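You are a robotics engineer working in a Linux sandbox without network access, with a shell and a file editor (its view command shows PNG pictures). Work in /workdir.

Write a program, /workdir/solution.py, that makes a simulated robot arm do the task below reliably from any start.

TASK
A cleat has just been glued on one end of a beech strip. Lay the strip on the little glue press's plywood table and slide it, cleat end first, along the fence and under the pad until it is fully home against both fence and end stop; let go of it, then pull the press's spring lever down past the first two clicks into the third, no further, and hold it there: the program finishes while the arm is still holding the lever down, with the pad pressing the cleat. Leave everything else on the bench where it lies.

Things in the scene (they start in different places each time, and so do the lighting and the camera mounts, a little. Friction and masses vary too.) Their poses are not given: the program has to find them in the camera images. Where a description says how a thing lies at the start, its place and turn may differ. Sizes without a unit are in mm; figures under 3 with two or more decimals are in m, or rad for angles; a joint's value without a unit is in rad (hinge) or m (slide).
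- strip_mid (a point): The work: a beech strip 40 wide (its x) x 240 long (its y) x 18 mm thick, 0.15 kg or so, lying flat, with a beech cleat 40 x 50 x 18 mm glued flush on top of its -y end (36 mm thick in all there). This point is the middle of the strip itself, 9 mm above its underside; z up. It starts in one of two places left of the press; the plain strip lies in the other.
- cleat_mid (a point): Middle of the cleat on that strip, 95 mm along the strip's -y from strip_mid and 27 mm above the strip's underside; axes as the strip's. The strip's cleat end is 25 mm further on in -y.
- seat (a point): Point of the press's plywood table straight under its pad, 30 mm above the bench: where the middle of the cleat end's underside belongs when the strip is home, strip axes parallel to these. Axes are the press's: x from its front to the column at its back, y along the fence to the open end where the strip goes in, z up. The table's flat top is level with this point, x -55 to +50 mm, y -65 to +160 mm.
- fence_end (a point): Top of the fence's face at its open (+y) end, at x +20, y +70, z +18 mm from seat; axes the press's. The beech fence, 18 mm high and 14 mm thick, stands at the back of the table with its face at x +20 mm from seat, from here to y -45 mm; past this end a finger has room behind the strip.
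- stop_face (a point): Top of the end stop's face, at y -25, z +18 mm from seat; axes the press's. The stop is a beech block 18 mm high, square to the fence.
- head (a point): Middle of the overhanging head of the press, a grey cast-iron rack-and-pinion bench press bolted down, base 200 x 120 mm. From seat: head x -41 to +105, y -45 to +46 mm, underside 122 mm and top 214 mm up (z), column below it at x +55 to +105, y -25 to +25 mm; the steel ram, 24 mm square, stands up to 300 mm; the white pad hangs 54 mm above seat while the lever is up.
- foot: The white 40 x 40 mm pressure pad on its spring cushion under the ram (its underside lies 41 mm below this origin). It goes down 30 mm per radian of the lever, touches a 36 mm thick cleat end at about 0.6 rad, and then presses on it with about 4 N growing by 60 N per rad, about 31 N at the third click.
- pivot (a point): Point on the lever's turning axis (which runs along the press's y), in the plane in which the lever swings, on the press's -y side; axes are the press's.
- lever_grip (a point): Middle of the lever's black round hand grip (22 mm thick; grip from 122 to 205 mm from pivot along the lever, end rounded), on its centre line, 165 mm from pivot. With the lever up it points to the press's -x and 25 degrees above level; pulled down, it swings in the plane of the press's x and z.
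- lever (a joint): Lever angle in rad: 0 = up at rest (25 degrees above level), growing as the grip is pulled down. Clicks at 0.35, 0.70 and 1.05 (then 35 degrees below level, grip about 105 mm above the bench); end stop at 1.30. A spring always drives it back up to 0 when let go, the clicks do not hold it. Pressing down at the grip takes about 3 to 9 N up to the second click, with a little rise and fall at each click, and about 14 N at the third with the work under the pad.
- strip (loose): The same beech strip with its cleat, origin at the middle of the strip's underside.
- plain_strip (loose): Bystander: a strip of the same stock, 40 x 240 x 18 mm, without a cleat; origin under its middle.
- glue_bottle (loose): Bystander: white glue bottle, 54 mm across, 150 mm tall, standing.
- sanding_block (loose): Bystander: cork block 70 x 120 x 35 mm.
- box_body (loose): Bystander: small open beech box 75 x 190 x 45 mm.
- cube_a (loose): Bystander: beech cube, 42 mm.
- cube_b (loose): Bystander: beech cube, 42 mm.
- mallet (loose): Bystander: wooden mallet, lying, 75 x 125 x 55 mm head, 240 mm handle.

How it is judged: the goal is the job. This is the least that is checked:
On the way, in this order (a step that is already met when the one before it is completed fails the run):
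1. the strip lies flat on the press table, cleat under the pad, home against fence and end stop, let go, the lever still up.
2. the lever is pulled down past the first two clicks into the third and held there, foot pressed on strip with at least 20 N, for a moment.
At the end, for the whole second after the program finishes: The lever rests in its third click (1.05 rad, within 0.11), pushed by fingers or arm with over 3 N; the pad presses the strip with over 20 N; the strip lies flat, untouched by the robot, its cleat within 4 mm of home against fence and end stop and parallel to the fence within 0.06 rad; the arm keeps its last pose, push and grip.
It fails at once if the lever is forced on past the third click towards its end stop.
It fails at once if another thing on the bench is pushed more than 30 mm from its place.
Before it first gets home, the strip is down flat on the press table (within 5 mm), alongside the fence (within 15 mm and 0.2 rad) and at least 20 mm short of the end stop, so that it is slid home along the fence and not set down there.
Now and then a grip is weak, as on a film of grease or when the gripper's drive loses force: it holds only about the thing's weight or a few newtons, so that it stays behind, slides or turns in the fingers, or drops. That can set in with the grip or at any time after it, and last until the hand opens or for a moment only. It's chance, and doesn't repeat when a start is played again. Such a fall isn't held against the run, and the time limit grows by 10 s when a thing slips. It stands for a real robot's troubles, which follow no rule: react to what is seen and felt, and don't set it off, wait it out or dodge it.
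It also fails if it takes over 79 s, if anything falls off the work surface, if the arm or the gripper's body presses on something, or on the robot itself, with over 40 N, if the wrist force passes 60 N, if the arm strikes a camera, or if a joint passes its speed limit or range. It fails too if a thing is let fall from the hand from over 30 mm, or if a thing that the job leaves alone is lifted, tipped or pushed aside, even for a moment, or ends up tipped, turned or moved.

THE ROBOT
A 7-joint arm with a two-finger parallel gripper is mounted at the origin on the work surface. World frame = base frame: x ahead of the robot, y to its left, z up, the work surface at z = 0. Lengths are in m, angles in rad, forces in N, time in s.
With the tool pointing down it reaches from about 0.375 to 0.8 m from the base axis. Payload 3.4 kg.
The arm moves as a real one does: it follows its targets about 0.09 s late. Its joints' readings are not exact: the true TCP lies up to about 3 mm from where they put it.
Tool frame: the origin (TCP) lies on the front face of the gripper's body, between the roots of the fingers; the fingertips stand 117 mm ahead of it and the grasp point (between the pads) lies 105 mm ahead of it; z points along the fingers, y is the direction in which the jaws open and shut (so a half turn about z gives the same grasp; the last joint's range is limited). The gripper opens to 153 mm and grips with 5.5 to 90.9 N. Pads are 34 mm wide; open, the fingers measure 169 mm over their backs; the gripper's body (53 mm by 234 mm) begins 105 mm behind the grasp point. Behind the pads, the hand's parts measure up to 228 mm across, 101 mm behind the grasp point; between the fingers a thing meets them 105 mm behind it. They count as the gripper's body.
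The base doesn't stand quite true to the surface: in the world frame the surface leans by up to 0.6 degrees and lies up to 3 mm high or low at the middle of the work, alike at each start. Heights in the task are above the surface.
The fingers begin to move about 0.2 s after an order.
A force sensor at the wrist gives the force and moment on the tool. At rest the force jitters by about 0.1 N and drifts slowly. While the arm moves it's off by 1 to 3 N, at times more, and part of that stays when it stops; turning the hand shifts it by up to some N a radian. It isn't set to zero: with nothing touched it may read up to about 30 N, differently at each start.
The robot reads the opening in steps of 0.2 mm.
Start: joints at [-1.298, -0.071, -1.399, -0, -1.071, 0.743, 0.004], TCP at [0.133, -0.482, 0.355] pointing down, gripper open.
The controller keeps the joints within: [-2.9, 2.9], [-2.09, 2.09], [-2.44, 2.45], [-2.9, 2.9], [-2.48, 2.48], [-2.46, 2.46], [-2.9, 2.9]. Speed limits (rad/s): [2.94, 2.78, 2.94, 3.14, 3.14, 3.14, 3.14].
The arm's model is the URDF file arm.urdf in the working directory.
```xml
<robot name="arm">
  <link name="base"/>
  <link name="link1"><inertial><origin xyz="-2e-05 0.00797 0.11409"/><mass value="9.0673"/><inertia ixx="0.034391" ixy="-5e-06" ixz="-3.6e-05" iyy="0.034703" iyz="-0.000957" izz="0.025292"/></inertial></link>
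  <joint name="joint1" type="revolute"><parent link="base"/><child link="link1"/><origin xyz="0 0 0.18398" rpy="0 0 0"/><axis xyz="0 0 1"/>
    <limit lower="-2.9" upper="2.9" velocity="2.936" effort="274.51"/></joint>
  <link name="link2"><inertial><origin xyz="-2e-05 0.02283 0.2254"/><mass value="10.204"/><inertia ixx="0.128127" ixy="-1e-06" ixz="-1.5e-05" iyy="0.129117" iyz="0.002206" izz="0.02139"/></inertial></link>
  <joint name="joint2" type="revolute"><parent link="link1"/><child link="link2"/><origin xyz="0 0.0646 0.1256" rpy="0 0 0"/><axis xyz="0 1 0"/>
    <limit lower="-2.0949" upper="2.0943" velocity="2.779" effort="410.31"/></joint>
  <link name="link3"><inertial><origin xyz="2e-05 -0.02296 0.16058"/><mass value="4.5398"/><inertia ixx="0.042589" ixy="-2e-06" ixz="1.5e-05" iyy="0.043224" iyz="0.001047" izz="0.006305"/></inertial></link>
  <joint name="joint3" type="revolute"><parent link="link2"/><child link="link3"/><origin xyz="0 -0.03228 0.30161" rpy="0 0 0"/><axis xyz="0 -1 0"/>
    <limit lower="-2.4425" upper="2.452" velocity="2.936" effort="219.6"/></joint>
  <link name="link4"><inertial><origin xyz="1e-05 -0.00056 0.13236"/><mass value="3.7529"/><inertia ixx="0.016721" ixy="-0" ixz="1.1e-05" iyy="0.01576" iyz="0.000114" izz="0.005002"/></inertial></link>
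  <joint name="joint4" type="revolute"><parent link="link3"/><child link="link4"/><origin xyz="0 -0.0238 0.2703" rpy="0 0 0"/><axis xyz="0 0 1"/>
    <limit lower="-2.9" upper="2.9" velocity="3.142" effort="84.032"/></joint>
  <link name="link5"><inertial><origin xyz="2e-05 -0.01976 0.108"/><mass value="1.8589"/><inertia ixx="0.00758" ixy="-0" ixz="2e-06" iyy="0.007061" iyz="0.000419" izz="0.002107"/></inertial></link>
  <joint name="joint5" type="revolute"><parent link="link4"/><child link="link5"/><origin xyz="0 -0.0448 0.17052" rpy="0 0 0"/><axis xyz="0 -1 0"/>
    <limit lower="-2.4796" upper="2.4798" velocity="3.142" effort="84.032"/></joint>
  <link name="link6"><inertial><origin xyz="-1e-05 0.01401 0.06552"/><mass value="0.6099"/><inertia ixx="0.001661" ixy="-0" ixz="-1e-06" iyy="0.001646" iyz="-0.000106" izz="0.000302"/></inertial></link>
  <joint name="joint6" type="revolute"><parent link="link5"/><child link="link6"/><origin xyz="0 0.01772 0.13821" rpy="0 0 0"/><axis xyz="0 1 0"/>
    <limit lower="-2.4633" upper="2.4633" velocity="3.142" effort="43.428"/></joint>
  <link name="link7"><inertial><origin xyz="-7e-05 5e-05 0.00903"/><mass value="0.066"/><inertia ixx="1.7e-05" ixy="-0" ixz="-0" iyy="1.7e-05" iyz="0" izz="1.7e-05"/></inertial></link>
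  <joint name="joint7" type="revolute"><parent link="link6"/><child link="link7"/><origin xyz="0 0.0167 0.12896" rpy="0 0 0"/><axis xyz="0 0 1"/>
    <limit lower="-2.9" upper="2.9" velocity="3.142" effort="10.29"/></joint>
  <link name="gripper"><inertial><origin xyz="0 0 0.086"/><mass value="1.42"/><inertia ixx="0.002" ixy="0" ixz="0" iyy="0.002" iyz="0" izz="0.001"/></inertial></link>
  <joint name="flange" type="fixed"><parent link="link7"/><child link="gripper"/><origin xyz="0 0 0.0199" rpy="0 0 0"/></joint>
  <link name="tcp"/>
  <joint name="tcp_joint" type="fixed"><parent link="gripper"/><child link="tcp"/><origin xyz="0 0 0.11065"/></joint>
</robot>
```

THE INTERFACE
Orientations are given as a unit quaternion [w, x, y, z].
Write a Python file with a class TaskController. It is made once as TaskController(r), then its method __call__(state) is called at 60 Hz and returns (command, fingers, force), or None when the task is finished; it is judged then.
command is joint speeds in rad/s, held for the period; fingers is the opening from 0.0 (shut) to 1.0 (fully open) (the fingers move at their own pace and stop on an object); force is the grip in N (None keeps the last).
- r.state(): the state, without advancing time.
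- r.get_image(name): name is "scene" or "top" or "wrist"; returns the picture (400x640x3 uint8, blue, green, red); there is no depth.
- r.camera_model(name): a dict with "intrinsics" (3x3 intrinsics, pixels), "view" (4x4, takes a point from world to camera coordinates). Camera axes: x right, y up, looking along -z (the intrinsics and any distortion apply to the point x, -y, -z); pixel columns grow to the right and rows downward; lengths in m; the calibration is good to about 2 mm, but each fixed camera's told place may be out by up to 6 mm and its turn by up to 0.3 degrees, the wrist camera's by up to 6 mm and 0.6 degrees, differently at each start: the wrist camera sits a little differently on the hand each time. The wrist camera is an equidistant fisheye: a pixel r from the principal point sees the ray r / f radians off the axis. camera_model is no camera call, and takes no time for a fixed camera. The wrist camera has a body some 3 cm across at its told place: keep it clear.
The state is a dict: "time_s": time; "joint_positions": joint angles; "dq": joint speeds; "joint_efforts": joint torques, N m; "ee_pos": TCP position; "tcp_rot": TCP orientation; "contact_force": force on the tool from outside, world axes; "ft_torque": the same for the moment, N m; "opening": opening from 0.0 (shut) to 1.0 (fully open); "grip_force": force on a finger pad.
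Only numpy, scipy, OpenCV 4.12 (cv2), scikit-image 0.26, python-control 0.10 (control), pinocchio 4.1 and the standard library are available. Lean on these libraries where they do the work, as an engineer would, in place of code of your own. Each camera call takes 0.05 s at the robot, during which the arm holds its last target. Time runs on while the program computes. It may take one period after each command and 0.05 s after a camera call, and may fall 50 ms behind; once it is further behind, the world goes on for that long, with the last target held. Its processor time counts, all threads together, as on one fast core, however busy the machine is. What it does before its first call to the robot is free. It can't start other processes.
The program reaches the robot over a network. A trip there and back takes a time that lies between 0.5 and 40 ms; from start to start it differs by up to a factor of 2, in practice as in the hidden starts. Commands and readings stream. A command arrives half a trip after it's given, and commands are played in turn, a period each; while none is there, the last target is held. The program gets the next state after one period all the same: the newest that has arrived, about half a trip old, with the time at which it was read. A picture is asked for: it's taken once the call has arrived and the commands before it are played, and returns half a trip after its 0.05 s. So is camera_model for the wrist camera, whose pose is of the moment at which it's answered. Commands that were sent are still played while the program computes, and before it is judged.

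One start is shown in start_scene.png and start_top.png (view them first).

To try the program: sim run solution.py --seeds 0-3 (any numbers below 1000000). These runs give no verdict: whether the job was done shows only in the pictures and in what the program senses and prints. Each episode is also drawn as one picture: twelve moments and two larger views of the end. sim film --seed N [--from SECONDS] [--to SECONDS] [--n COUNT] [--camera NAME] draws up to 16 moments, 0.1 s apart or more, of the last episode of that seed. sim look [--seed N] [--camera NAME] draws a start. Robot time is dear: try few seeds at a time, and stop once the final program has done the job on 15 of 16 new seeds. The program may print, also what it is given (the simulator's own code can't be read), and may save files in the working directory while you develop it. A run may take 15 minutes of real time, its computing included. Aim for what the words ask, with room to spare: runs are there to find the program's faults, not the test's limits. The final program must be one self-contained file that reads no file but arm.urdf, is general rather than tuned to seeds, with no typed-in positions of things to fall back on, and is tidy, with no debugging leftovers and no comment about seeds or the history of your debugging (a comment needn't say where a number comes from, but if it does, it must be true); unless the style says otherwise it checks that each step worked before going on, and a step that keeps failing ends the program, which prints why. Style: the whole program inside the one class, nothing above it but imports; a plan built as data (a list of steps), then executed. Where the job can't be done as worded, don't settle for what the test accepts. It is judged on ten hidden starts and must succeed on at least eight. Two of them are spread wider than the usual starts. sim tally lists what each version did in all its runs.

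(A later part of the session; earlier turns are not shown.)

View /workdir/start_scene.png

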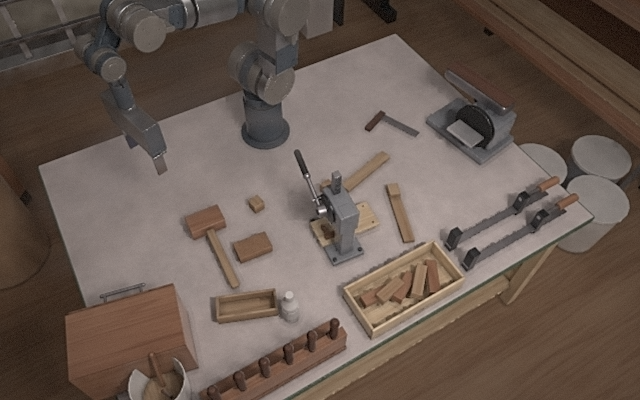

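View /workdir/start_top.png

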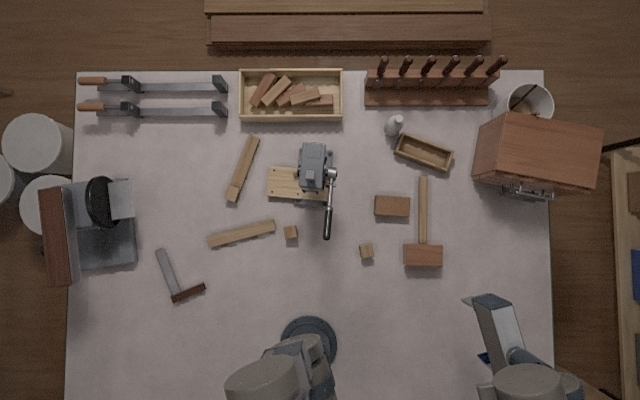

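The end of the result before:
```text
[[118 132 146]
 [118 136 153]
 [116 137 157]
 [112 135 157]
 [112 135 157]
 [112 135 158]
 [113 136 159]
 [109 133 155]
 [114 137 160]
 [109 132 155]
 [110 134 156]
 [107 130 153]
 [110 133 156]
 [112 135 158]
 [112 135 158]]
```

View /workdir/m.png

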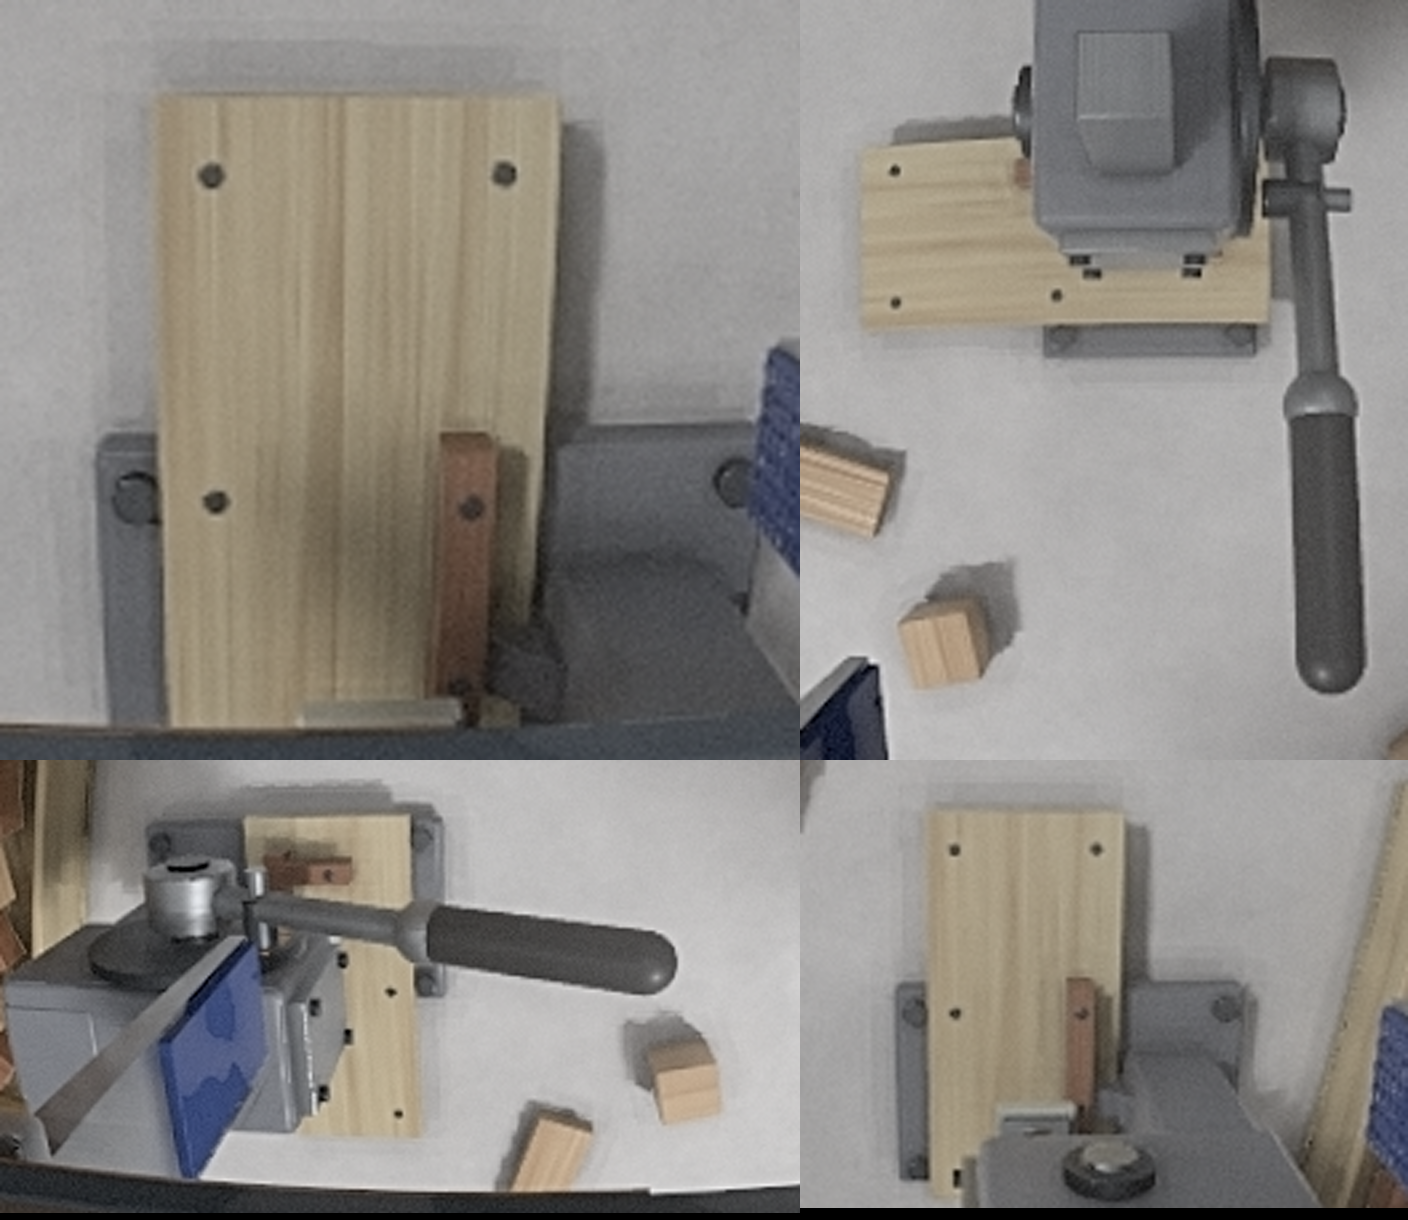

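```bash
cd /workdir; cat > solution.py <<'E'
import cv2
import numpy as np
import pinocchio as pin
from scipy.optimize import least_squares
from scipy.spatial.transform import Rotation


class TaskController:
    """Seats the cleated strip in the glue press and holds the lever in its third click.

    Frames are 4x4 matrices in the world. A hand pose is [x, y, z, heading, pitch, roll] of the
    grasp point, heading being the direction of the tool's x axis. Boxes are
    (x0, x1, y0, y1, z0, z1) in their object's frame. Steps are generators that yield joint
    speeds and raise Failed when their check does not pass.
    """

    class Failed(Exception):
        """A step did not do what it should."""

    DT = 1 / 60

    # Arm and hand
    GRASP = 0.105
    TIP = 0.012
    STROKE = 0.153
    POSTURE = np.array([0.0, 0.0, -1.4, 0.0, -1.07, 0.7, 0.0])
    JOINT_RANGE = np.array([2.9, 2.09, 2.44, 2.9, 2.48, 2.46, 2.9]) - 0.03
    JOINT_SPEED = 2.3
    WRIST_TURN = 2.8
    CLEAR_Z = 0.38
    JAW_GAP = 0.064

    # Strip, from the middle of its underside
    STRIP = ((-.02, .02, -.07, .12, 0, .018), (-.02, .02, -.12, -.07, 0, .036))
    PLAIN = ((-.02, .02, -.12, .12, 0, .018),)
    BALANCE_Y = -0.0164
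    SLIDE_Y = 0.008

    # Press, from the seat
    SEAT_Z = 0.030
    TABLE = ((-.055, .05, -.065, .16, -.012, 0),)
    FENCE = ((.02, .034, -.045, .07, 0, .018),)
    IRON = ((-.052, .105, -.06, .058, .122, .214), (.045, .105, -.03, .03, 0, .122),
            (-.012, .012, -.012, .012, .214, .3), (-.022, .022, -.022, .022, .054, .122))
    HOME_Y = 0.095
    LAY = (-0.011, 0.155)

    # Lever, from the middle of its grip, x towards the pivot
    GRIP = ((-.039, .043, -.011, .011, 0, 0),)
    GRIP_ARM = 0.165
    GRIP_RADIUS = 0.011
    REST = np.radians(25)
    THIRD_CLICK = 1.05
    THIRD_CLICK_Z = 0.105

    # Plan views of the bench
    CELL = 0.004
    GRID = np.meshgrid(np.arange(0.16, 0.92, CELL), np.arange(-0.44, 0.66, CELL), indexing="ij")

    def __init__(self, r):
        cv2.setNumThreads(1)
        self.r = r
        self.model = pin.buildModelFromUrdf("arm.urdf")
        self.data = self.model.createData()
        self.tcp = self.model.getFrameId("tcp")
        self.state = self.q = self.pose = None
        self.fingers, self.force = 1.0, 50.0
        self.mount = np.eye(4)
        self.touch_offset = None
        self.press = self.grip = self.strip = self.plain = self.in_hand = None
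        self.candidates = self.clutter = self.origin = None

        # On failure the plan resumes at "retry"; a step whose "unless" holds is passed over.
        self.plan = [
            dict(name="survey", do=self.survey, retry="survey", tries=3),
            dict(name="measure press", do=self.measure_press, retry="measure press", tries=2),
            dict(name="choose strip", do=self.choose_strip, retry="choose strip", tries=2),
            dict(name="find strip", do=self.find_strip, unless=self.strip_known, retry="find strip", tries=3),
            dict(name="pick", do=self.pick, unless=self.strip_on_table, retry="find strip", tries=4),
            dict(name="carry", do=self.carry, unless=self.strip_on_table, retry="find strip", tries=3),
            dict(name="lay", do=self.lay, unless=self.strip_on_table, retry="find strip", tries=3),
            dict(name="slide home", do=self.slide_home, retry="find strip", tries=4),
            dict(name="pull lever", do=self.pull_lever, retry="pull lever", tries=2),
        ]
        self.job = self.execute()

    def __call__(self, state):
        self.state = state
        if self.q is None:
            self.q = np.array(state["joint_positions"], float)
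            self.pose = self.pose_of(self.fk(self.q))
        speeds = next(self.job, None)
        return None if speeds is None else (speeds, self.fingers, self.force)

    def execute(self):
        names = [step["name"] for step in self.plan]
        failures = dict.fromkeys(names, 0)
        index = 0
        while index < len(self.plan):
            step = self.plan[index]
            try:
                if not ("unless" in step and step["unless"]()):
                    yield from step["do"]()
                index += 1
            except self.Failed as why:
                failures[step["name"]] += 1
                print(f"{self.state['time_s']:.1f} s, {step['name']}: {why}")
                if failures[step["name"]] >= step["tries"]:
                    print(f"Giving up: '{step['name']}' keeps failing.")
                    return
                index = names.index(step["retry"])
        print("Done: the strip is home and the lever is held in its third click.")

    # ------------------------------------------------------------------ steps

    def survey(self):
        """Rough places of the press and both strips, from the top camera."""
        yield from self.wait(0.05)
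        shot = self.snap("top")
        wood = np.clip(shot["wood"] / 0.2, 0, 1)
        table = [(-.055, .05, .07, .16, 1), (-.055, -.035, .07, .16, .3), (.03, .05, .07, .16, .3),
                 (-.055, .05, .14, .16, .3), (-.055, -.04, -.06, .07, .2), (-.08, -.06, -.06, .16, -.5),
                 (.055, .075, .07, .16, -.4), (-.055, .05, .165, .185, -.4)]
        head = [(-.041, .105, -.045, .046, -1)]
        yaws = np.arange(-0.72, 0.73, 0.04)
        scores = (self.match(self.plan_view(shot, wood, self.SEAT_Z), table, yaws)
                  + self.match(self.plan_view(shot, np.clip(shot["wood"] / 0.2, -.5, 1), 0.244), head, yaws))
        self.press, score = self.peak(scores, yaws, self.SEAT_Z)
        if score < 1.2:
            raise self.Failed("the press is not to be seen")

        self.clutter = self.plan_view(shot, wood, 0.018)
        strip = [(-.02, .02, -.12, .12, 1), (-.04, -.025, -.12, .12, -.5), (.025, .04, -.12, .12, -.5),
                 (-.02, .02, .125, .14, -.1), (-.02, .02, -.14, -.125, -.1)]
        yaws = np.arange(0, np.pi, np.pi / 48)
        scores = self.match(self.clutter, strip, yaws)
        scores[:, self.cells_in(self.press)[1] < 0.1] = -1
        self.candidates = []
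        for _ in range(2):
            frame, score = self.peak(scores, yaws, 0)
            if score < 0.5:
                raise self.Failed("two strips are not to be seen left of the press")
            self.candidates.append(frame)
            x, y = self.cells_in(frame)
            scores[:, (abs(x) < 0.035) & (abs(y) < 0.14)] = -1

    def measure_press(self):
        """Exact press pose, wrist camera mount and lever grip, from three hand headings."""
        high = self.CLEAR_Z - self.SEAT_Z
        yield from self.move(np.r_[self.pose[:2], self.CLEAR_Z, self.pose[3:]],
                             self.at_press(-.16, -.03, high, np.pi), speed=0.6)
        shots = [(yield from self.look())]
        yield from self.move(self.at_press(-.02, .16, high, 1.5 * np.pi))
        shots.append((yield from self.look()))
        yield from self.move(self.at_press(-.02, .11, .15, 1.5 * np.pi))
        shots.append((yield from self.look()))
        self.press, support = self.fit(self.press, self.TABLE, shots, [.01, .01, .004, .005, .005, .05],
                                       solids=self.press_solids(), calibrate=True)
        if support < 0.6:
            raise self.Failed("the press table's outline does not fit")
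        self.find_grip(shots[0])

    def find_grip(self, shot):
        z = (self.press[2, 3] - self.SEAT_Z + self.THIRD_CLICK_Z
             + self.GRIP_ARM * (np.sin(self.THIRD_CLICK - self.REST) + np.sin(self.REST)))
        yaws = [self.yaw_of(self.press)]
        plan = self.plan_view(shot, shot["dark"], z)
        bar = (-.036, .036, -.009, .009, 1)
        sides = [(-.036, .036, .014, .024, -1), (-.036, .036, -.024, -.014, -1), (-.054, -.04, -.009, .009, -1)]
        scores = np.min([self.match(plan, [bar, side], yaws) for side in sides], axis=0)
        x, y = self.cells_in(self.press)
        scores[:, (x < -.21) | (x > -.08) | (y < -.14) | (y > -.04)] = -1
        rough, _ = self.peak(scores, yaws, z)
        rough = rough @ self.frame(pitch=self.REST)
        self.grip, support = self.fit(rough, self.GRIP, [shot], [.01, .01, .002, .001, .001, .005], cue="dark")
        if support < 0.5:
            raise self.Failed("the lever's grip is not to be seen")

    def choose_strip(self):
        """Tell the cleated strip from the plain one, and its cleat end from its tail."""
        middle = np.mean([frame[:3, 3] for frame in self.candidates], axis=0)
        shots = []
        yield from self.move(self.clear_of_press(0.26), [middle[0] + .03, middle[1] - .06, 0.26, 1.5 * np.pi, 0, 0])
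        shots.append((yield from self.look()))
        yield from self.move([middle[0] + .04, middle[1] + .04, 0.24, np.pi, 0, 0])
        shots.append((yield from self.look()))
        sigma = [.01, .01, .004, .005, .005, .05]
        solids = self.press_solids()
        plain = [self.fit(frame, self.PLAIN, shots, sigma, solids=solids) for frame in self.candidates]
        options = []
        for index, (frame, support) in enumerate(plain):
            for turn in (0, np.pi):
                fitted, cleated = self.fit(frame @ self.frame(yaw=turn), self.STRIP, shots, sigma,
                                           solids=solids, reach=(6, 4, 3))
                options.append((cleated - support, cleated, index, fitted))
        options.sort(key=lambda option: -option[0])
        gain, support, index, frame = options[0]
        if support < 0.6 or gain - options[1][0] < 0.04:
            raise self.Failed("cannot tell where the cleat is")
        self.strip, self.plain = frame, plain[1 - index][0]
        x, y = self.cells_in(self.candidates[index])
        self.clutter[(abs(x) < 0.034) & (abs(y) < 0.135)] = 0

    def find_strip(self):
        yield from self.wait(0.1)
        raise self.Failed("lost")

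    def pick(self):
        """Take the strip at its centre of mass, where it is least apt to turn in the fingers."""
        self.origin = self.strip
        goal = self.grasp_pose(self.BALANCE_Y)
        if abs(self.wrist_turn(goal)) > self.WRIST_TURN:
            goal = self.grasp_pose(self.BALANCE_Y, reverse=True)
        yield from self.take(goal, 60.0)
        lift = max(0.058 - self.strip[2, 3], 0.025)
        self.strip = None
        yield from self.move(self.pose + [0, 0, lift, 0, 0, 0], speed=0.15)
        yield from self.check_in_hand()

    def carry(self):
        """Bring the strip over the press table, beside the fence and short of the pad."""
        goal = self.holding(self.press @ self.frame(*self.LAY, 0.028))
        yield from self.move(self.route(goal), goal, speed=0.3, turn=1.3, stop=self.hand_empty)
        yield from self.check_in_hand()

    def lay(self):
        """Set the strip down on the table and let go."""
        yield from self.move(self.holding(self.press @ self.frame(*self.LAY, 0.008)), speed=0.1)
        yield from self.touch([0, 0, -1], 0.018)
        yield from self.let_go()
        yield from self.inspect()
        if not self.strip_on_table():
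            raise self.Failed("the strip is not lying on the press table")

    def slide_home(self):
        """Take the strip behind the fence's end, bring it to the fence and along it to the stop."""
        back, out = self.press[:3, 0], self.press[:3, 1]
        yield from self.take(self.grasp_pose(self.SLIDE_Y), 30.0)
        x, y = (np.linalg.inv(self.press) @ self.strip)[:2, 3]
        self.strip = None
        y = max(y, self.HOME_Y + 0.01)
        square = self.holding(self.press @ self.frame(min(x, -0.004), y, 0))
        square[2], square[4:] = self.pose[2] + 0.0005, self.pose[4:]
        yield from self.move(square, speed=0.05, turn=0.3)
        yield from self.touch(back, 0.012)
        yield from self.touch(-out, y - self.HOME_Y + 0.006, against=back, fast=y - self.HOME_Y - 0.008)
        yield from self.let_go()
        yield from self.inspect()
        if self.strip is None:
            raise self.Failed("the strip is not to be seen on the press table")
        seen = np.linalg.inv(self.press) @ self.strip @ self.frame(y=-self.HOME_Y)
        if np.hypot(*seen[:2, 3]) > 0.003 or abs(self.yaw_of(seen)) > 0.035:
            raise self.Failed(f"the cleat is {1000 * np.hypot(*seen[:2, 3]):.1f} mm from home")

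    def pull_lever(self):
        """Push the grip down its arc with the shut fingertips and stay there."""
        self.fingers, self.force = 0.0, 40.0
        above = self.on_lever(0, 0.015)
        yield from self.move(np.r_[self.pose[:2], self.CLEAR_Z, self.pose[3:]], speed=0.5)
        yield from self.move(np.r_[above[:2], self.CLEAR_Z, above[3:]], speed=0.5, turn=1.6)
        yield from self.move(above)
        yield from self.settle()
        zero = yield from self.mean_force(0.15)
        ticks = round(3.5 / self.DT)
        for tick in range(1, ticks + 1):
            u = tick / ticks
            angle = -0.09 + (self.THIRD_CLICK + 0.09) * u * u * (3 - 2 * u)
            if np.linalg.norm(self.state["contact_force"] - zero) > 32:
                break
            yield self.track(self.on_lever(max(angle, 0), max(-angle, 0) * self.GRIP_ARM), 0.01 * np.sin(np.pi * u))
        yield from self.settle()
        push = np.linalg.norm((yield from self.mean_force(0.3)) - zero)
        if tick < ticks or push < 8:
            yield from self.move(self.on_lever(angle / 2, 0), above, speed=0.1)
            raise self.Failed(f"the lever answers with {push:.0f} N at {angle:.2f} rad")

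    # ------------------------------------------------------------------ handling the strip

    def strip_known(self):
        return self.strip is not None

    def strip_on_table(self):
        if self.strip is None:
            return False
        seen = np.linalg.inv(self.press) @ self.strip
        return (abs(seen[0, 3]) < 0.035 and seen[1, 3] < 0.172 and abs(seen[2, 3]) < 0.006
                and seen[2, 2] > np.cos(0.05) and abs(self.yaw_of(seen)) < 0.15)

    def grasp_pose(self, along, reverse=False):
        """Hand pose across the strip, fingertips level with its underside.

        The wrist camera goes to the tail's side. Where the last joint cannot turn that far, the hand
        is reversed and leans towards the tail, so that the camera still clears the press's head.
        """
        heading, lean = (np.pi / 2, 0.25) if reverse else (-np.pi / 2, 0.0)
        height = self.TIP * np.cos(lean) + 0.017 * np.sin(lean)
        pose = self.pose_of(self.strip @ self.hand_frame([0, along, height, heading, lean, 0]))
        pose[5] = 0
        return pose

    def take(self, goal, force):
        """Lower the open fingers beside the strip until they feel what it lies on, and close them."""
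        self.fingers = self.JAW_GAP / self.STROKE
        margin = 0.011 if self.touch_offset is None else 0.005
        goal = goal + [0, 0, self.touch_offset or 0, 0, 0, 0]
        above = goal + [0, 0, 0.07, 0, 0, 0]
        yield from self.move(np.r_[above[:2], max(above[2], self.pose[2] - 0.05), above[3:]], turn=1.6)
        yield from self.move(goal + [0, 0, 0.024, 0, 0, 0], speed=0.25)
        felt = yield from self.touch([0, 0, -1], 0.024 + margin, fast=0.024 - margin)
        if felt:
            early = self.hand()[2, 3] - goal[2]
            if early > margin + 0.002:
                self.strip = None
                yield from self.move(above)
                raise self.Failed("the fingers landed on something beside the strip")
            if self.touch_offset is None:
                self.touch_offset = early
        yield from self.move(self.pose + [0, 0, 0.002 if felt else margin + 0.002, 0, 0, 0])
        self.fingers, self.force = 0.0, force
        yield from self.fingers_settle()
        self.in_hand = self.centred(np.linalg.inv(self.hand_frame(goal + [0, 0, 0.002, 0, 0, 0])) @ self.strip)
        if abs(self.state["opening"] * self.STROKE - 0.04) > 0.005:
            width = self.state["opening"] * self.STROKE
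            self.strip = None
            yield from self.let_go()
            raise self.Failed(f"the fingers closed to {1000 * width:.0f} mm, not on the strip's width")

    @staticmethod
    def centred(in_hand):
        """The pose in the hand once the pads have squared and centred the strip."""
        along, frame = in_hand[:3, 1] * [1, 0, 1], in_hand.copy()
        frame[:3, 0] = [0, np.sign(in_hand[1, 0]), 0]
        frame[:3, 1] = along / np.linalg.norm(along)
        frame[:3, 2] = np.cross(frame[:3, 0], frame[:3, 1])
        frame[1, 3] = 0
        return frame

    def holding(self, strip):
        """Hand pose that brings the held strip to a frame as the camera would see it."""
        return self.pose_of(strip @ np.linalg.inv(self.in_hand)) + [0, 0, self.touch_offset or 0, 0, 0, 0]

    def hand_empty(self):
        return self.state["opening"] * self.STROKE < 0.033

    def check_in_hand(self):
        shot = yield from self.look()
        seen, support = self.fit(shot["hand"] @ self.in_hand, self.STRIP, [shot], [.003, .01, .003, .1, .01, .02])
        if self.hand_empty():
            raise self.Failed("dropped")

    def let_go(self):
        self.fingers = self.JAW_GAP / self.STROKE
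        self.strip = self.hand() @ self.in_hand
        yield from self.fingers_settle()
        yield from self.move(self.pose + [0, 0, 0.045, 0, 0, 0], speed=0.2)

    def inspect(self):
        """Measure the strip and the table in one picture, so that the camera's errors cancel."""
        yield from self.move(self.at_press(-.005, .115, .14, 1.5 * np.pi), turn=1.6)
        shot = yield from self.look()
        flat = [.006, .006, .001, .003, .003, .03]
        self.strip[2, 3] = self.press[2, 3]
        self.strip, support = self.fit(self.strip, self.STRIP, [shot], flat, solids=self.press_solids(),
                                       wood=[(self.press, self.TABLE + self.FENCE)])
        if support < 0.5:
            self.strip = None

    def route(self, goal):
        """Control pose of the curve to the goal that passes over the least clutter and clears the press."""
        start = self.pose
        x, y, share = np.meshgrid(np.arange(.32, .74, .03), np.arange(-.05, .5, .03), np.linspace(0, 1, 5))
        control = start + share.reshape(-1, 1) * (goal - start)
        control[:, 0], control[:, 1], control[:, 2] = x.ravel(), y.ravel(), max(start[2], goal[2])
        u = np.linspace(0, 1, 30)[:, None, None]
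        path = (1 - u) ** 2 * start + 2 * u * (1 - u) * control + u * u * goal
        spot, turn = path[..., :1] + 1j * path[..., 1:2], np.exp(1j * path[..., 3:4])
        ends = self.in_hand[0, 3] + np.linspace(-.125, .125, 9)
        strip = spot + turn * np.r_[ends + .025j, ends - .025j]
        body = spot + turn * np.array([.03 + .12j, .03 - .12j, -.03 + .12j, -.03 - .12j])
        cells = [np.clip((value - grid[0, 0]) / self.CELL, 0, size - 1).astype(int)
                 for value, grid, size in zip((strip.real, strip.imag), self.GRID, self.clutter.shape)]
        to_press = np.exp(-1j * self.yaw_of(self.press))
        strip_y, body_y = (((points - complex(*self.press[:2, 3])) * to_press).imag for points in (strip, body))
        over = self.clutter[tuple(cells)] * np.where(strip.real > 0.78, 10, strip_y > 0.17)
        length = np.abs(np.diff(spot[..., 0], axis=0)).sum(axis=0)
        cost = (over.mean(axis=(0, 2)) + 0.1 * length
                + 20 * np.maximum(0.028 - strip_y, 0).max(axis=(0, 2))
                + 20 * np.maximum(0.085 - body_y, 0).max(axis=(0, 2))
                + 20 * np.maximum(0.37 - np.abs(spot), 0).max(axis=(0, 2)))
        return control[cost.argmin()]

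    # ------------------------------------------------------------------ places

    def at_press(self, x, y, z, heading):
        """Upright hand pose given in the press's axes."""
        return np.r_[(self.press @ [x, y, z, 1])[:3], heading + self.yaw_of(self.press), 0, 0]

    def clear_of_press(self, z):
        pose = self.at_press(-.02, .22, 0, 1.5 * np.pi)
        pose[2] = z
        return pose

    def on_lever(self, angle, gap):
        """Hand pose with the fingertips a gap above the grip when the lever stands at an angle."""
        pivot = self.grip @ self.frame(x=self.GRIP_ARM)
        contact = pivot @ self.frame(pitch=-angle) @ [-self.GRIP_ARM, 0, self.GRIP_RADIUS + gap, 1]
        pose = np.r_[contact[:3], self.yaw_of(self.press) + np.pi / 2, 0, 0.6 * angle - 0.15]
        pose[:3] -= self.TIP * self.hand_frame(pose)[:3, 2]
        pose[2] += self.touch_offset or 0
        return pose

    def press_solids(self):
        return [(self.press, self.IRON)]

    # ------------------------------------------------------------------ motion

    def track(self, pose, relax=0.0):
        """Joint speeds that take the arm's target to a hand pose; relax eases it towards its posture."""
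        goal, q = self.hand_frame(pose), self.q
        for pull in ((self.POSTURE - q) * [0, 1, 1, 1, 1, 1, 0] * relax, np.zeros(7)):
            now = self.fk(q)
            jac = pin.computeFrameJacobian(self.model, self.data, q, self.tcp, pin.LOCAL_WORLD_ALIGNED).copy()
            jac[:3] -= pin.skew(self.GRASP * now[:3, 2]) @ jac[3:]
            error = np.r_[goal[:3, 3] - now[:3, 3], pin.log3(goal[:3, :3] @ now[:3, :3].T)]
            q = q + pull + jac.T @ np.linalg.solve(jac @ jac.T + 1e-5 * np.eye(6), error - jac @ pull)
        speeds = (np.clip(q, -self.JOINT_RANGE, self.JOINT_RANGE) - self.q) / self.DT
        speeds /= max(1.0, np.abs(speeds).max() / self.JOINT_SPEED)
        self.q = self.q + speeds * self.DT
        self.pose = np.array(pose, float)
        return speeds

    def move(self, *poses, speed=0.4, turn=1.3, stop=None):
        """Smooth move to the last pose; a pose before it is the control point of a curve."""
        start, goal = self.pose, np.array(poses[-1], float)
        control = np.array(poses[0], float) if len(poses) > 1 else (start + goal) / 2

        def curve(s):
            return (1 - s) ** 2 * start + 2 * s * (1 - s) * control + s * s * goal

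        steps = np.diff(curve(np.linspace(0, 1, 21)[:, None]), axis=0)
        length = np.linalg.norm(steps[:, :3], axis=1).sum()
        duration = max(1.2 * length / speed, 1.2 * np.abs(steps[:, 3:]).sum(axis=0).max() / turn,
                       np.sqrt(3 * length), 0.2)
        ticks = int(duration / self.DT) + 1
        for tick in range(1, ticks + 1):
            u = tick / ticks
            yield self.track(curve(u * u * (3 - 2 * u)), 0.03 * np.sin(np.pi * u) ** 2 * min(1, length / 0.1))
            if stop and stop():
                return

    def wait(self, seconds):
        for _ in range(round(seconds / self.DT)):
            yield np.zeros(7)

    def settle(self):
        yield from self.wait(0.2)
        for _ in range(30):
            if np.abs(self.state["dq"]).max() < 0.015:
                return
            yield np.zeros(7)

    def fingers_settle(self):
        yield from self.wait(0.3)
        openings = []
        while len(openings) < 90 and (len(openings) < 8 or np.ptp(openings[-8:]) > 0.002):
            openings.append(self.state["opening"])
            yield np.zeros(7)

    def mean_force(self, seconds):
        forces = []
        for speeds in self.wait(seconds):
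            yield speeds
            forces.append(self.state["contact_force"])
        return np.mean(forces, axis=0)

    def touch(self, direction, distance, fast=0.0, against=None):
        """Creep in a direction until something is felt, then ease off; tells whether it was.

        The first stretch, "fast", is covered more quickly. With "against", the hand bears lightly
        that way all along.
        """
        direction = np.array(direction, float)
        yield from self.settle()
        zero = yield from self.mean_force(0.1)
        gone, felt = 0.0, False
        while gone < distance and not felt:
            force = self.state["contact_force"] - zero
            felt = -force @ direction > (4.0 if against is None else 5.0)
            step = (0.025 if gone < fast else 0.008) * self.DT
            shift = step * direction
            if against is not None:
                shift += against * np.clip(0.0012 * (1.5 + force @ against), -0.005, 0.002) * self.DT
                shift[2] += np.clip(0.0012 * (force[2] - 2.0), 0, 0.005) * self.DT
            gone += step
            yield self.track(self.pose + np.r_[shift, 0, 0, 0])
        if felt:
            for _ in range(45):
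                force = -(self.state["contact_force"] - zero) @ direction
                if force < 3.0:
                    break
                yield self.track(self.pose - np.r_[direction * min(0.0004 * force, 0.006) * self.DT, 0, 0, 0])
        return felt

    # ------------------------------------------------------------------ geometry

    @staticmethod
    def frame(x=0.0, y=0.0, z=0.0, yaw=0.0, pitch=0.0, roll=0.0):
        return pin.SE3(pin.rpy.rpyToMatrix(roll, pitch, yaw), np.array([x, y, z], float)).homogeneous

    @staticmethod
    def nudge(delta):
        return pin.SE3(pin.exp3(delta[3:6]), delta[:3]).homogeneous

    @staticmethod
    def yaw_of(frame):
        return np.arctan2(frame[1, 0], frame[0, 0])

    def hand_frame(self, pose):
        return self.frame(*pose[:5], np.pi + pose[5])

    def pose_of(self, frame):
        """Hand pose of a frame, its heading unwrapped to where the last joint can give it."""
        roll, pitch, heading = pin.rpy.matrixToRpy(frame[:3, :3] * [1, -1, -1])
        bearing = np.arctan2(frame[1, 3], frame[0, 3])
        return np.r_[frame[:3, 3], bearing + (heading - bearing) % (2 * np.pi), pitch, roll]

    @staticmethod
    def wrist_turn(pose):
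        return np.arctan2(pose[1], pose[0]) + np.pi - pose[3]

    def fk(self, q):
        pin.framesForwardKinematics(self.model, self.data, q)
        return self.data.oMf[self.tcp].homogeneous @ self.frame(z=self.GRASP)

    def hand(self):
        return self.fk(np.array(self.state["joint_positions"], float))

    # ------------------------------------------------------------------ vision

    def look(self):
        yield from self.settle()
        return self.snap("wrist")

    def snap(self, name):
        """A picture as cue maps (wood: redder than the bench; dark; colour), with its camera."""
        camera = self.r.camera_model(name)
        image = cv2.GaussianBlur(self.r.get_image(name).astype(np.float32), (0, 0), 0.7)
        colour = np.log(image + 4)
        warmth = colour[..., 2] - colour[..., 0]
        shot = dict(K=np.array(camera["intrinsics"]), view=np.array(camera["view"]), wrist=name == "wrist",
                    colour=colour, dark=-colour.mean(axis=2))
        if shot["wrist"]:
            half = self.state["opening"] * self.STROKE / 2
            shot["hand"] = self.hand()
            shot["hand_boxes"] = ((-.024, .03, -.13, .13, -.19, -.1),
                                  (-.021, .021, half - .003, half + .022, -.11, .016),
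                                  (-.021, .021, -half - .022, -half + .003, -.11, .016))
            bench = warmth[:290:4, ::4][image[:290:4, ::4].mean(axis=2) > 60]
        else:
            bench = self.plan_view(shot, warmth, 0)
        counts, edges = np.histogram(bench, 40, (-0.2, 0.3))
        shot["wood"] = warmth - np.float32(edges[counts.argmax()] + 0.006)
        return shot

    def view(self, shot):
        return self.mount @ shot["view"] if shot["wrist"] else shot["view"]

    def project(self, shot, points, view=None):
        view = self.view(shot) if view is None else view
        ray = (points @ view[:3, :3].T + view[:3, 3]) * [1, -1, -1]
        if shot["wrist"]:
            off_axis = np.hypot(ray[..., 0], ray[..., 1]) + 1e-12
            scale = np.arctan2(off_axis, ray[..., 2]) / off_axis
        else:
            scale = 1 / ray[..., 2]
        return ray[..., :2] * scale[..., None] * np.diag(shot["K"])[:2] + shot["K"][:2, 2]

    @staticmethod
    def sample(channel, pixels):
        return cv2.remap(channel, pixels.astype(np.float32), None, cv2.INTER_LINEAR, borderMode=cv2.BORDER_REPLICATE)

    def plan_view(self, shot, channel, z):
        return self.sample(channel, self.project(shot, np.dstack([*self.GRID, np.full_like(self.GRID[0], z)])))

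    def cells_in(self, frame):
        """x and y of the plan view's cells in a frame's axes."""
        cells = (self.GRID[0] - frame[0, 3] + 1j * (self.GRID[1] - frame[1, 3])) * np.exp(-1j * self.yaw_of(frame))
        return cells.real, cells.imag

    def match(self, plan, patches, yaws):
        """Score maps, one a yaw, of a pattern of weighted rectangles (x0, x1, y0, y1, weight)."""
        offsets = np.arange(-50, 51) * self.CELL
        scores = []
        for yaw in yaws:
            cells = (offsets[:, None] + 1j * offsets) * np.exp(-1j * yaw)
            kernel = np.zeros(cells.shape, np.float32)
            for x0, x1, y0, y1, weight in patches:
                inside = (cells.real >= x0) & (cells.real <= x1) & (cells.imag >= y0) & (cells.imag <= y1)
                kernel[inside] += weight / inside.sum()
            scores.append(cv2.filter2D(plan, -1, kernel, borderType=cv2.BORDER_REPLICATE))
        return np.array(scores)

    def peak(self, scores, yaws, z):
        k, i, j = np.unravel_index(scores.argmax(), scores.shape)
        return self.frame(self.GRID[0][i, j], self.GRID[1][i, j], z, yaws[k]), scores[k, i, j]

    @staticmethod
    def blocked(eye, points, bodies, beyond=False):
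        """Which sight lines from the eye meet a box, before their point or (beyond) anywhere."""
        hit = np.zeros(len(points), bool)
        for frame, boxes in bodies:
            start = (eye - frame[:3, 3]) @ frame[:3, :3]
            rays = (points - eye) @ frame[:3, :3] + 1e-12
            for box in boxes:
                cuts = (np.reshape(box, (3, 2)) - start[:, None]) / rays[:, :, None]
                near, far = cuts.min(axis=2).max(axis=1), cuts.max(axis=2).min(axis=1)
                hit |= (near < far) & (far > 0) & (beyond | (near < 1))
        return hit

    def outline(self, shot, frame, boxes, solids, wood):
        """Visible outline of a body: points in its own axes, their outward normals in the picture,
        and whether wood lies behind them."""
        eye = np.linalg.inv(self.view(shot))[:3, 3]
        local_eye = (eye - frame[:3, 3]) @ frame[:3, :3]
        rows = []
        for box in boxes:
            bounds = np.reshape(box, (3, 2))
            facing = (local_eye[:, None] - bounds) * [-1, 1] > 0
            for axis, a, b in ((0, 1, 2), (1, 0, 2), (2, 0, 1)):
                along = np.arange(bounds[axis, 0] + 0.004, bounds[axis, 1] - 0.003, 0.004)
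                for i, j in np.ndindex(2, 2):
                    if facing[a, i] != facing[b, j]:
                        row = np.zeros((len(along), 3, 3))
                        row[:, 0, axis], row[:, 0, a], row[:, 0, b] = along, bounds[a, i], bounds[b, j]
                        row[:, 1, axis], row[:, 2, a], row[:, 2, b] = 1, 2 * i - 1, 2 * j - 1
                        rows.append(row)
        local, tangent, outward = np.concatenate(rows).transpose(1, 0, 2)
        points = local @ frame[:3, :3].T + frame[:3, 3]
        outside = points + 0.002 * outward @ frame[:3, :3].T
        pixels = self.project(shot, points)
        normals = (self.project(shot, points + 0.001 * tangent @ frame[:3, :3].T) - pixels) @ [[0, 1], [-1, 0]]
        normals *= np.sign(np.sum(normals * (self.project(shot, outside) - pixels), axis=1))[:, None]
        normals /= np.linalg.norm(normals, axis=1)[:, None] + 1e-12
        hiding = [*solids, *wood, (shot["hand"], shot["hand_boxes"])]
        keep = (~self.blocked(eye, outside + [0, 0, 0.004], hiding) & ~self.blocked(eye, outside, [(frame, boxes)], True)
                & np.all((pixels > 4) & (pixels < [635, 395]), axis=1))
        return local[keep], normals[keep], self.blocked(eye, outside, wood, True)[keep], pixels[keep]

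    def edges(self, shot, pixels, normals, on_wood, cue, reach):
        """Offset of the picture's edge along each normal, and whether there is one."""
        offsets = np.arange(-reach - 2, reach + 2.1, 0.5)
        lines = pixels[:, None] + offsets[:, None] * normals[:, None]
        across = normals[:, None] @ [[0, 1], [-1, 0]]
        signed, colour = (sum(self.sample(shot[name], lines + side * across) for side in (-1.5, 0, 1.5)) / 3
                          for name in (cue, "colour"))
        drop = (signed[:, :-6] - signed[:, 6:]) / 0.07
        if cue == "wood":
            drop *= signed[:, 6:] < 0.6 * signed[:, :-6] + 0.1
        change = np.linalg.norm(colour[:, 1:-5] - colour[:, 5:-1], axis=2) / 0.08
        strength = np.where(on_wood[:, None], change, drop)
        offsets = offsets[3:-3]
        before, here, after = strength[:, :-2], strength[:, 1:-1], strength[:, 2:]
        peaks = (here >= before) & (here > after) & (here > 1)
        best = np.argmax(peaks * np.sqrt(np.abs(here)) * np.exp(-(offsets[1:-1] / reach) ** 2), axis=1)
        index = np.arange(len(pixels)), best
        shift = (before[index] - after[index]) / np.minimum(before[index] + after[index] - 2 * here[index], -1e-6) / 4
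        return offsets[1:-1][best] + shift, peaks[index]

    def fit(self, frame, boxes, shots, sigma, solids=(), wood=(), cue="wood", reach=(14, 9, 5, 3), calibrate=False):
        """Refine a body's frame so that its outline meets the pictures' edges.

        sigma says how far each of its six freedoms may stray. With calibrate, the wrist camera's
        mount is refined too. Returns the frame and the share of the outline that the pictures bear out.
        """
        mount = self.mount
        sigma = np.r_[sigma, 0.5, [.003, .003, .002, .005, .005, .005] if calibrate else []]
        guess, support = np.zeros(len(sigma)), 0.0

        def misses(guess):
            delta = guess * sigma
            body = frame @ self.nudge(delta)
            camera = self.nudge(delta[7:]) @ mount if calibrate else mount
            return np.concatenate([
                np.sum((self.project(shot, local @ body[:3, :3].T + body[:3, 3], camera @ shot["view"]) - found)
                       * normals, axis=1) + delta[6] for shot, local, normals, found in matches])

        for radius in reach:
            matches, total = [], 0
            for shot in shots:
                local, normals, on_wood, pixels = self.outline(shot, frame @ self.nudge(guess * sigma), boxes, solids, wood)
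                if len(local):
                    offsets, good = self.edges(shot, pixels, normals, on_wood, cue, radius)
                    matches.append((shot, local[good], normals[good], (pixels + offsets[:, None] * normals)[good]))
                    total += len(local)
            if sum(len(match[1]) for match in matches) < 10:
                return frame, 0.0
            scale = radius / 4

            def residuals(guess):
                miss = misses(guess)
                return np.r_[np.sign(miss) * np.sqrt(np.log1p((miss / scale) ** 2)) * 0.5, guess]

            guess = least_squares(residuals, guess, max_nfev=8, ftol=1e-3).x
            support = np.exp(-(misses(guess) / 1.5) ** 2).sum() / total
            if calibrate:
                self.mount = self.nudge((guess * sigma)[7:]) @ mount
        return frame @ self.nudge(guess * sigma), support
E
cat > dev/off.py <<'E'
import sys; sys.path.insert(0,'.')
import pickle,time,numpy as np,cv2,pinocchio as pin
from solution import TaskController as TC
np.set_printoptions(precision=4,suppress=True,linewidth=170)
class R:
    def camera_model(s,n): return dict(intrinsics=s.d['K'],view=s.d['view'])
    def get_image(s,n): return s.d['image']
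def mk(c,d,name='wrist',opening=1):
    c.r.d=d; c.state=dict(opening=d.get('opening',opening)); c.hand=lambda:d.get('hand')
    sh=c.snap(name); sh['image']=d['image']; return sh
def six(T): return np.r_[T[:3,3]*1000,pin.rpy.matrixToRpy(T[:3,:3])].round(3)
def draw(c,sh,items,f=2):
    im=cv2.resize(sh['image'],None,fx=f,fy=f,interpolation=cv2.INTER_CUBIC)
    for T,b,sol,wood in items:
        l,n,w,p=c.outline(sh,T,b,sol,wood)
        for q,k in zip(p,w): cv2.circle(im,tuple(np.int32(((q+.5)*f-.5)*16)),16,(255,0,255) if k else (0,255,0),-1,cv2.LINE_AA,4)
    return im
E
cat > dev/t1.py <<'E'
import sys; sys.path.insert(0,'dev')
from off import *
for f in ('548','600'):
  D=pickle.load(open(f'data/p1_{f}.pkl','rb'))
  for th in (.006,.012,.018):
   for names in (('front','high','table'),('lever','front','high','table','low')):
    c=TC(R()); c.TABLE=((-.055,.05,-.065,.16,-th,0),)
    p=D['press']; c.press=c.frame(p[0],p[1],.03,p[2])
    S=[mk(c,D[k],opening=.45 if k=='low' else 1) for k in names]
    t=time.time()
    c.press,s=c.fit(c.press,c.TABLE,S,[.01,.01,.004,.005,.005,.05],solids=c.press_solids(),calibrate=True)
    print(th,len(S),six(c.press),round(s,3),six(c.mount),round(time.time()-t,2))
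  c.find_grip(S[1]); print('grip',six(np.linalg.inv(c.press)@c.grip), 'pivot',six(np.linalg.inv(c.press)@c.grip@c.frame(x=.165)))
  SS=[mk(c,D[k]) for k in ('strips','strips2')]; its=[]
  for s,_ in D['strips'][:2]:
    sg=[.01,.01,.004,.005,.005,.05]
    T,su=c.fit(c.frame(s[0],s[1],0,s[2]),c.PLAIN,SS,sg); print('plain',six(T),su); best=(su,T,c.PLAIN)
    for a in (0,np.pi):
        T2,su=c.fit(T@c.frame(yaw=a),c.STRIP,SS,sg,reach=(6,4,3)); print('  cleat',six(T2),su)
        if su>best[0]: best=(su,T2,c.STRIP)
    its.append((best[1],best[2],[],[]))
  it=[(c.press,c.TABLE,c.press_solids(),[]),(c.grip,c.GRIP,[],[])]
  ims=[draw(c,s,it)[:640,300:1000] for s in (S[0],S[1],S[2],S[3])]+[draw(c,s,its)[:640,300:1000] for s in SS]
  cv2.imwrite(f'm{f}.png',np.vstack([np.hstack(ims[:3]),np.hstack(ims[3:])]))
E
python3 dev/t1.py
```

View /workdir/m600.png

```text
0.006 3 [ 541.436 -203.896   30.839   -0.001   -0.      -0.196] 0.892 [ 2.059 -3.169 -0.162 -0.003  0.004  0.001] 0.15
0.006 5 [ 541.168 -204.902   29.243   -0.001   -0.      -0.201] 0.86 [ 1.505 -3.352 -0.592 -0.002  0.004  0.005] 0.17
0.012 3 [ 541.745 -204.388   30.734   -0.001    0.      -0.197] 0.875 [ 1.685 -3.337 -0.206 -0.004  0.004  0.001] 0.13
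0.012 5 [ 541.298 -204.83    29.693   -0.001   -0.      -0.201] 0.844 [ 1.441 -4.462 -0.603 -0.001  0.004  0.005] 0.21
0.018 3 [ 542.023 -204.836   30.711   -0.001    0.      -0.197] 0.875 [ 1.328 -3.538 -0.232 -0.004  0.004  0.002] 0.13
0.018 5 [ 541.334 -204.791   30.5     -0.001   -0.      -0.201] 0.839 [ 1.314 -5.228 -0.482 -0.     0.004  0.004] 0.22
grip [-136.517  -61.641  237.737    0.002    0.437    0.002] pivot [ 13.002 -61.358 167.959   0.002   0.437   0.002]
Traceback (most recent call last):
  File "/workdir/dev/t1.py", line 15, in <module>
    for s,_ in D['strips'][:2]:
               ~~~~~~~~~~~^^^^
KeyError: slice(None, 2, None)
```

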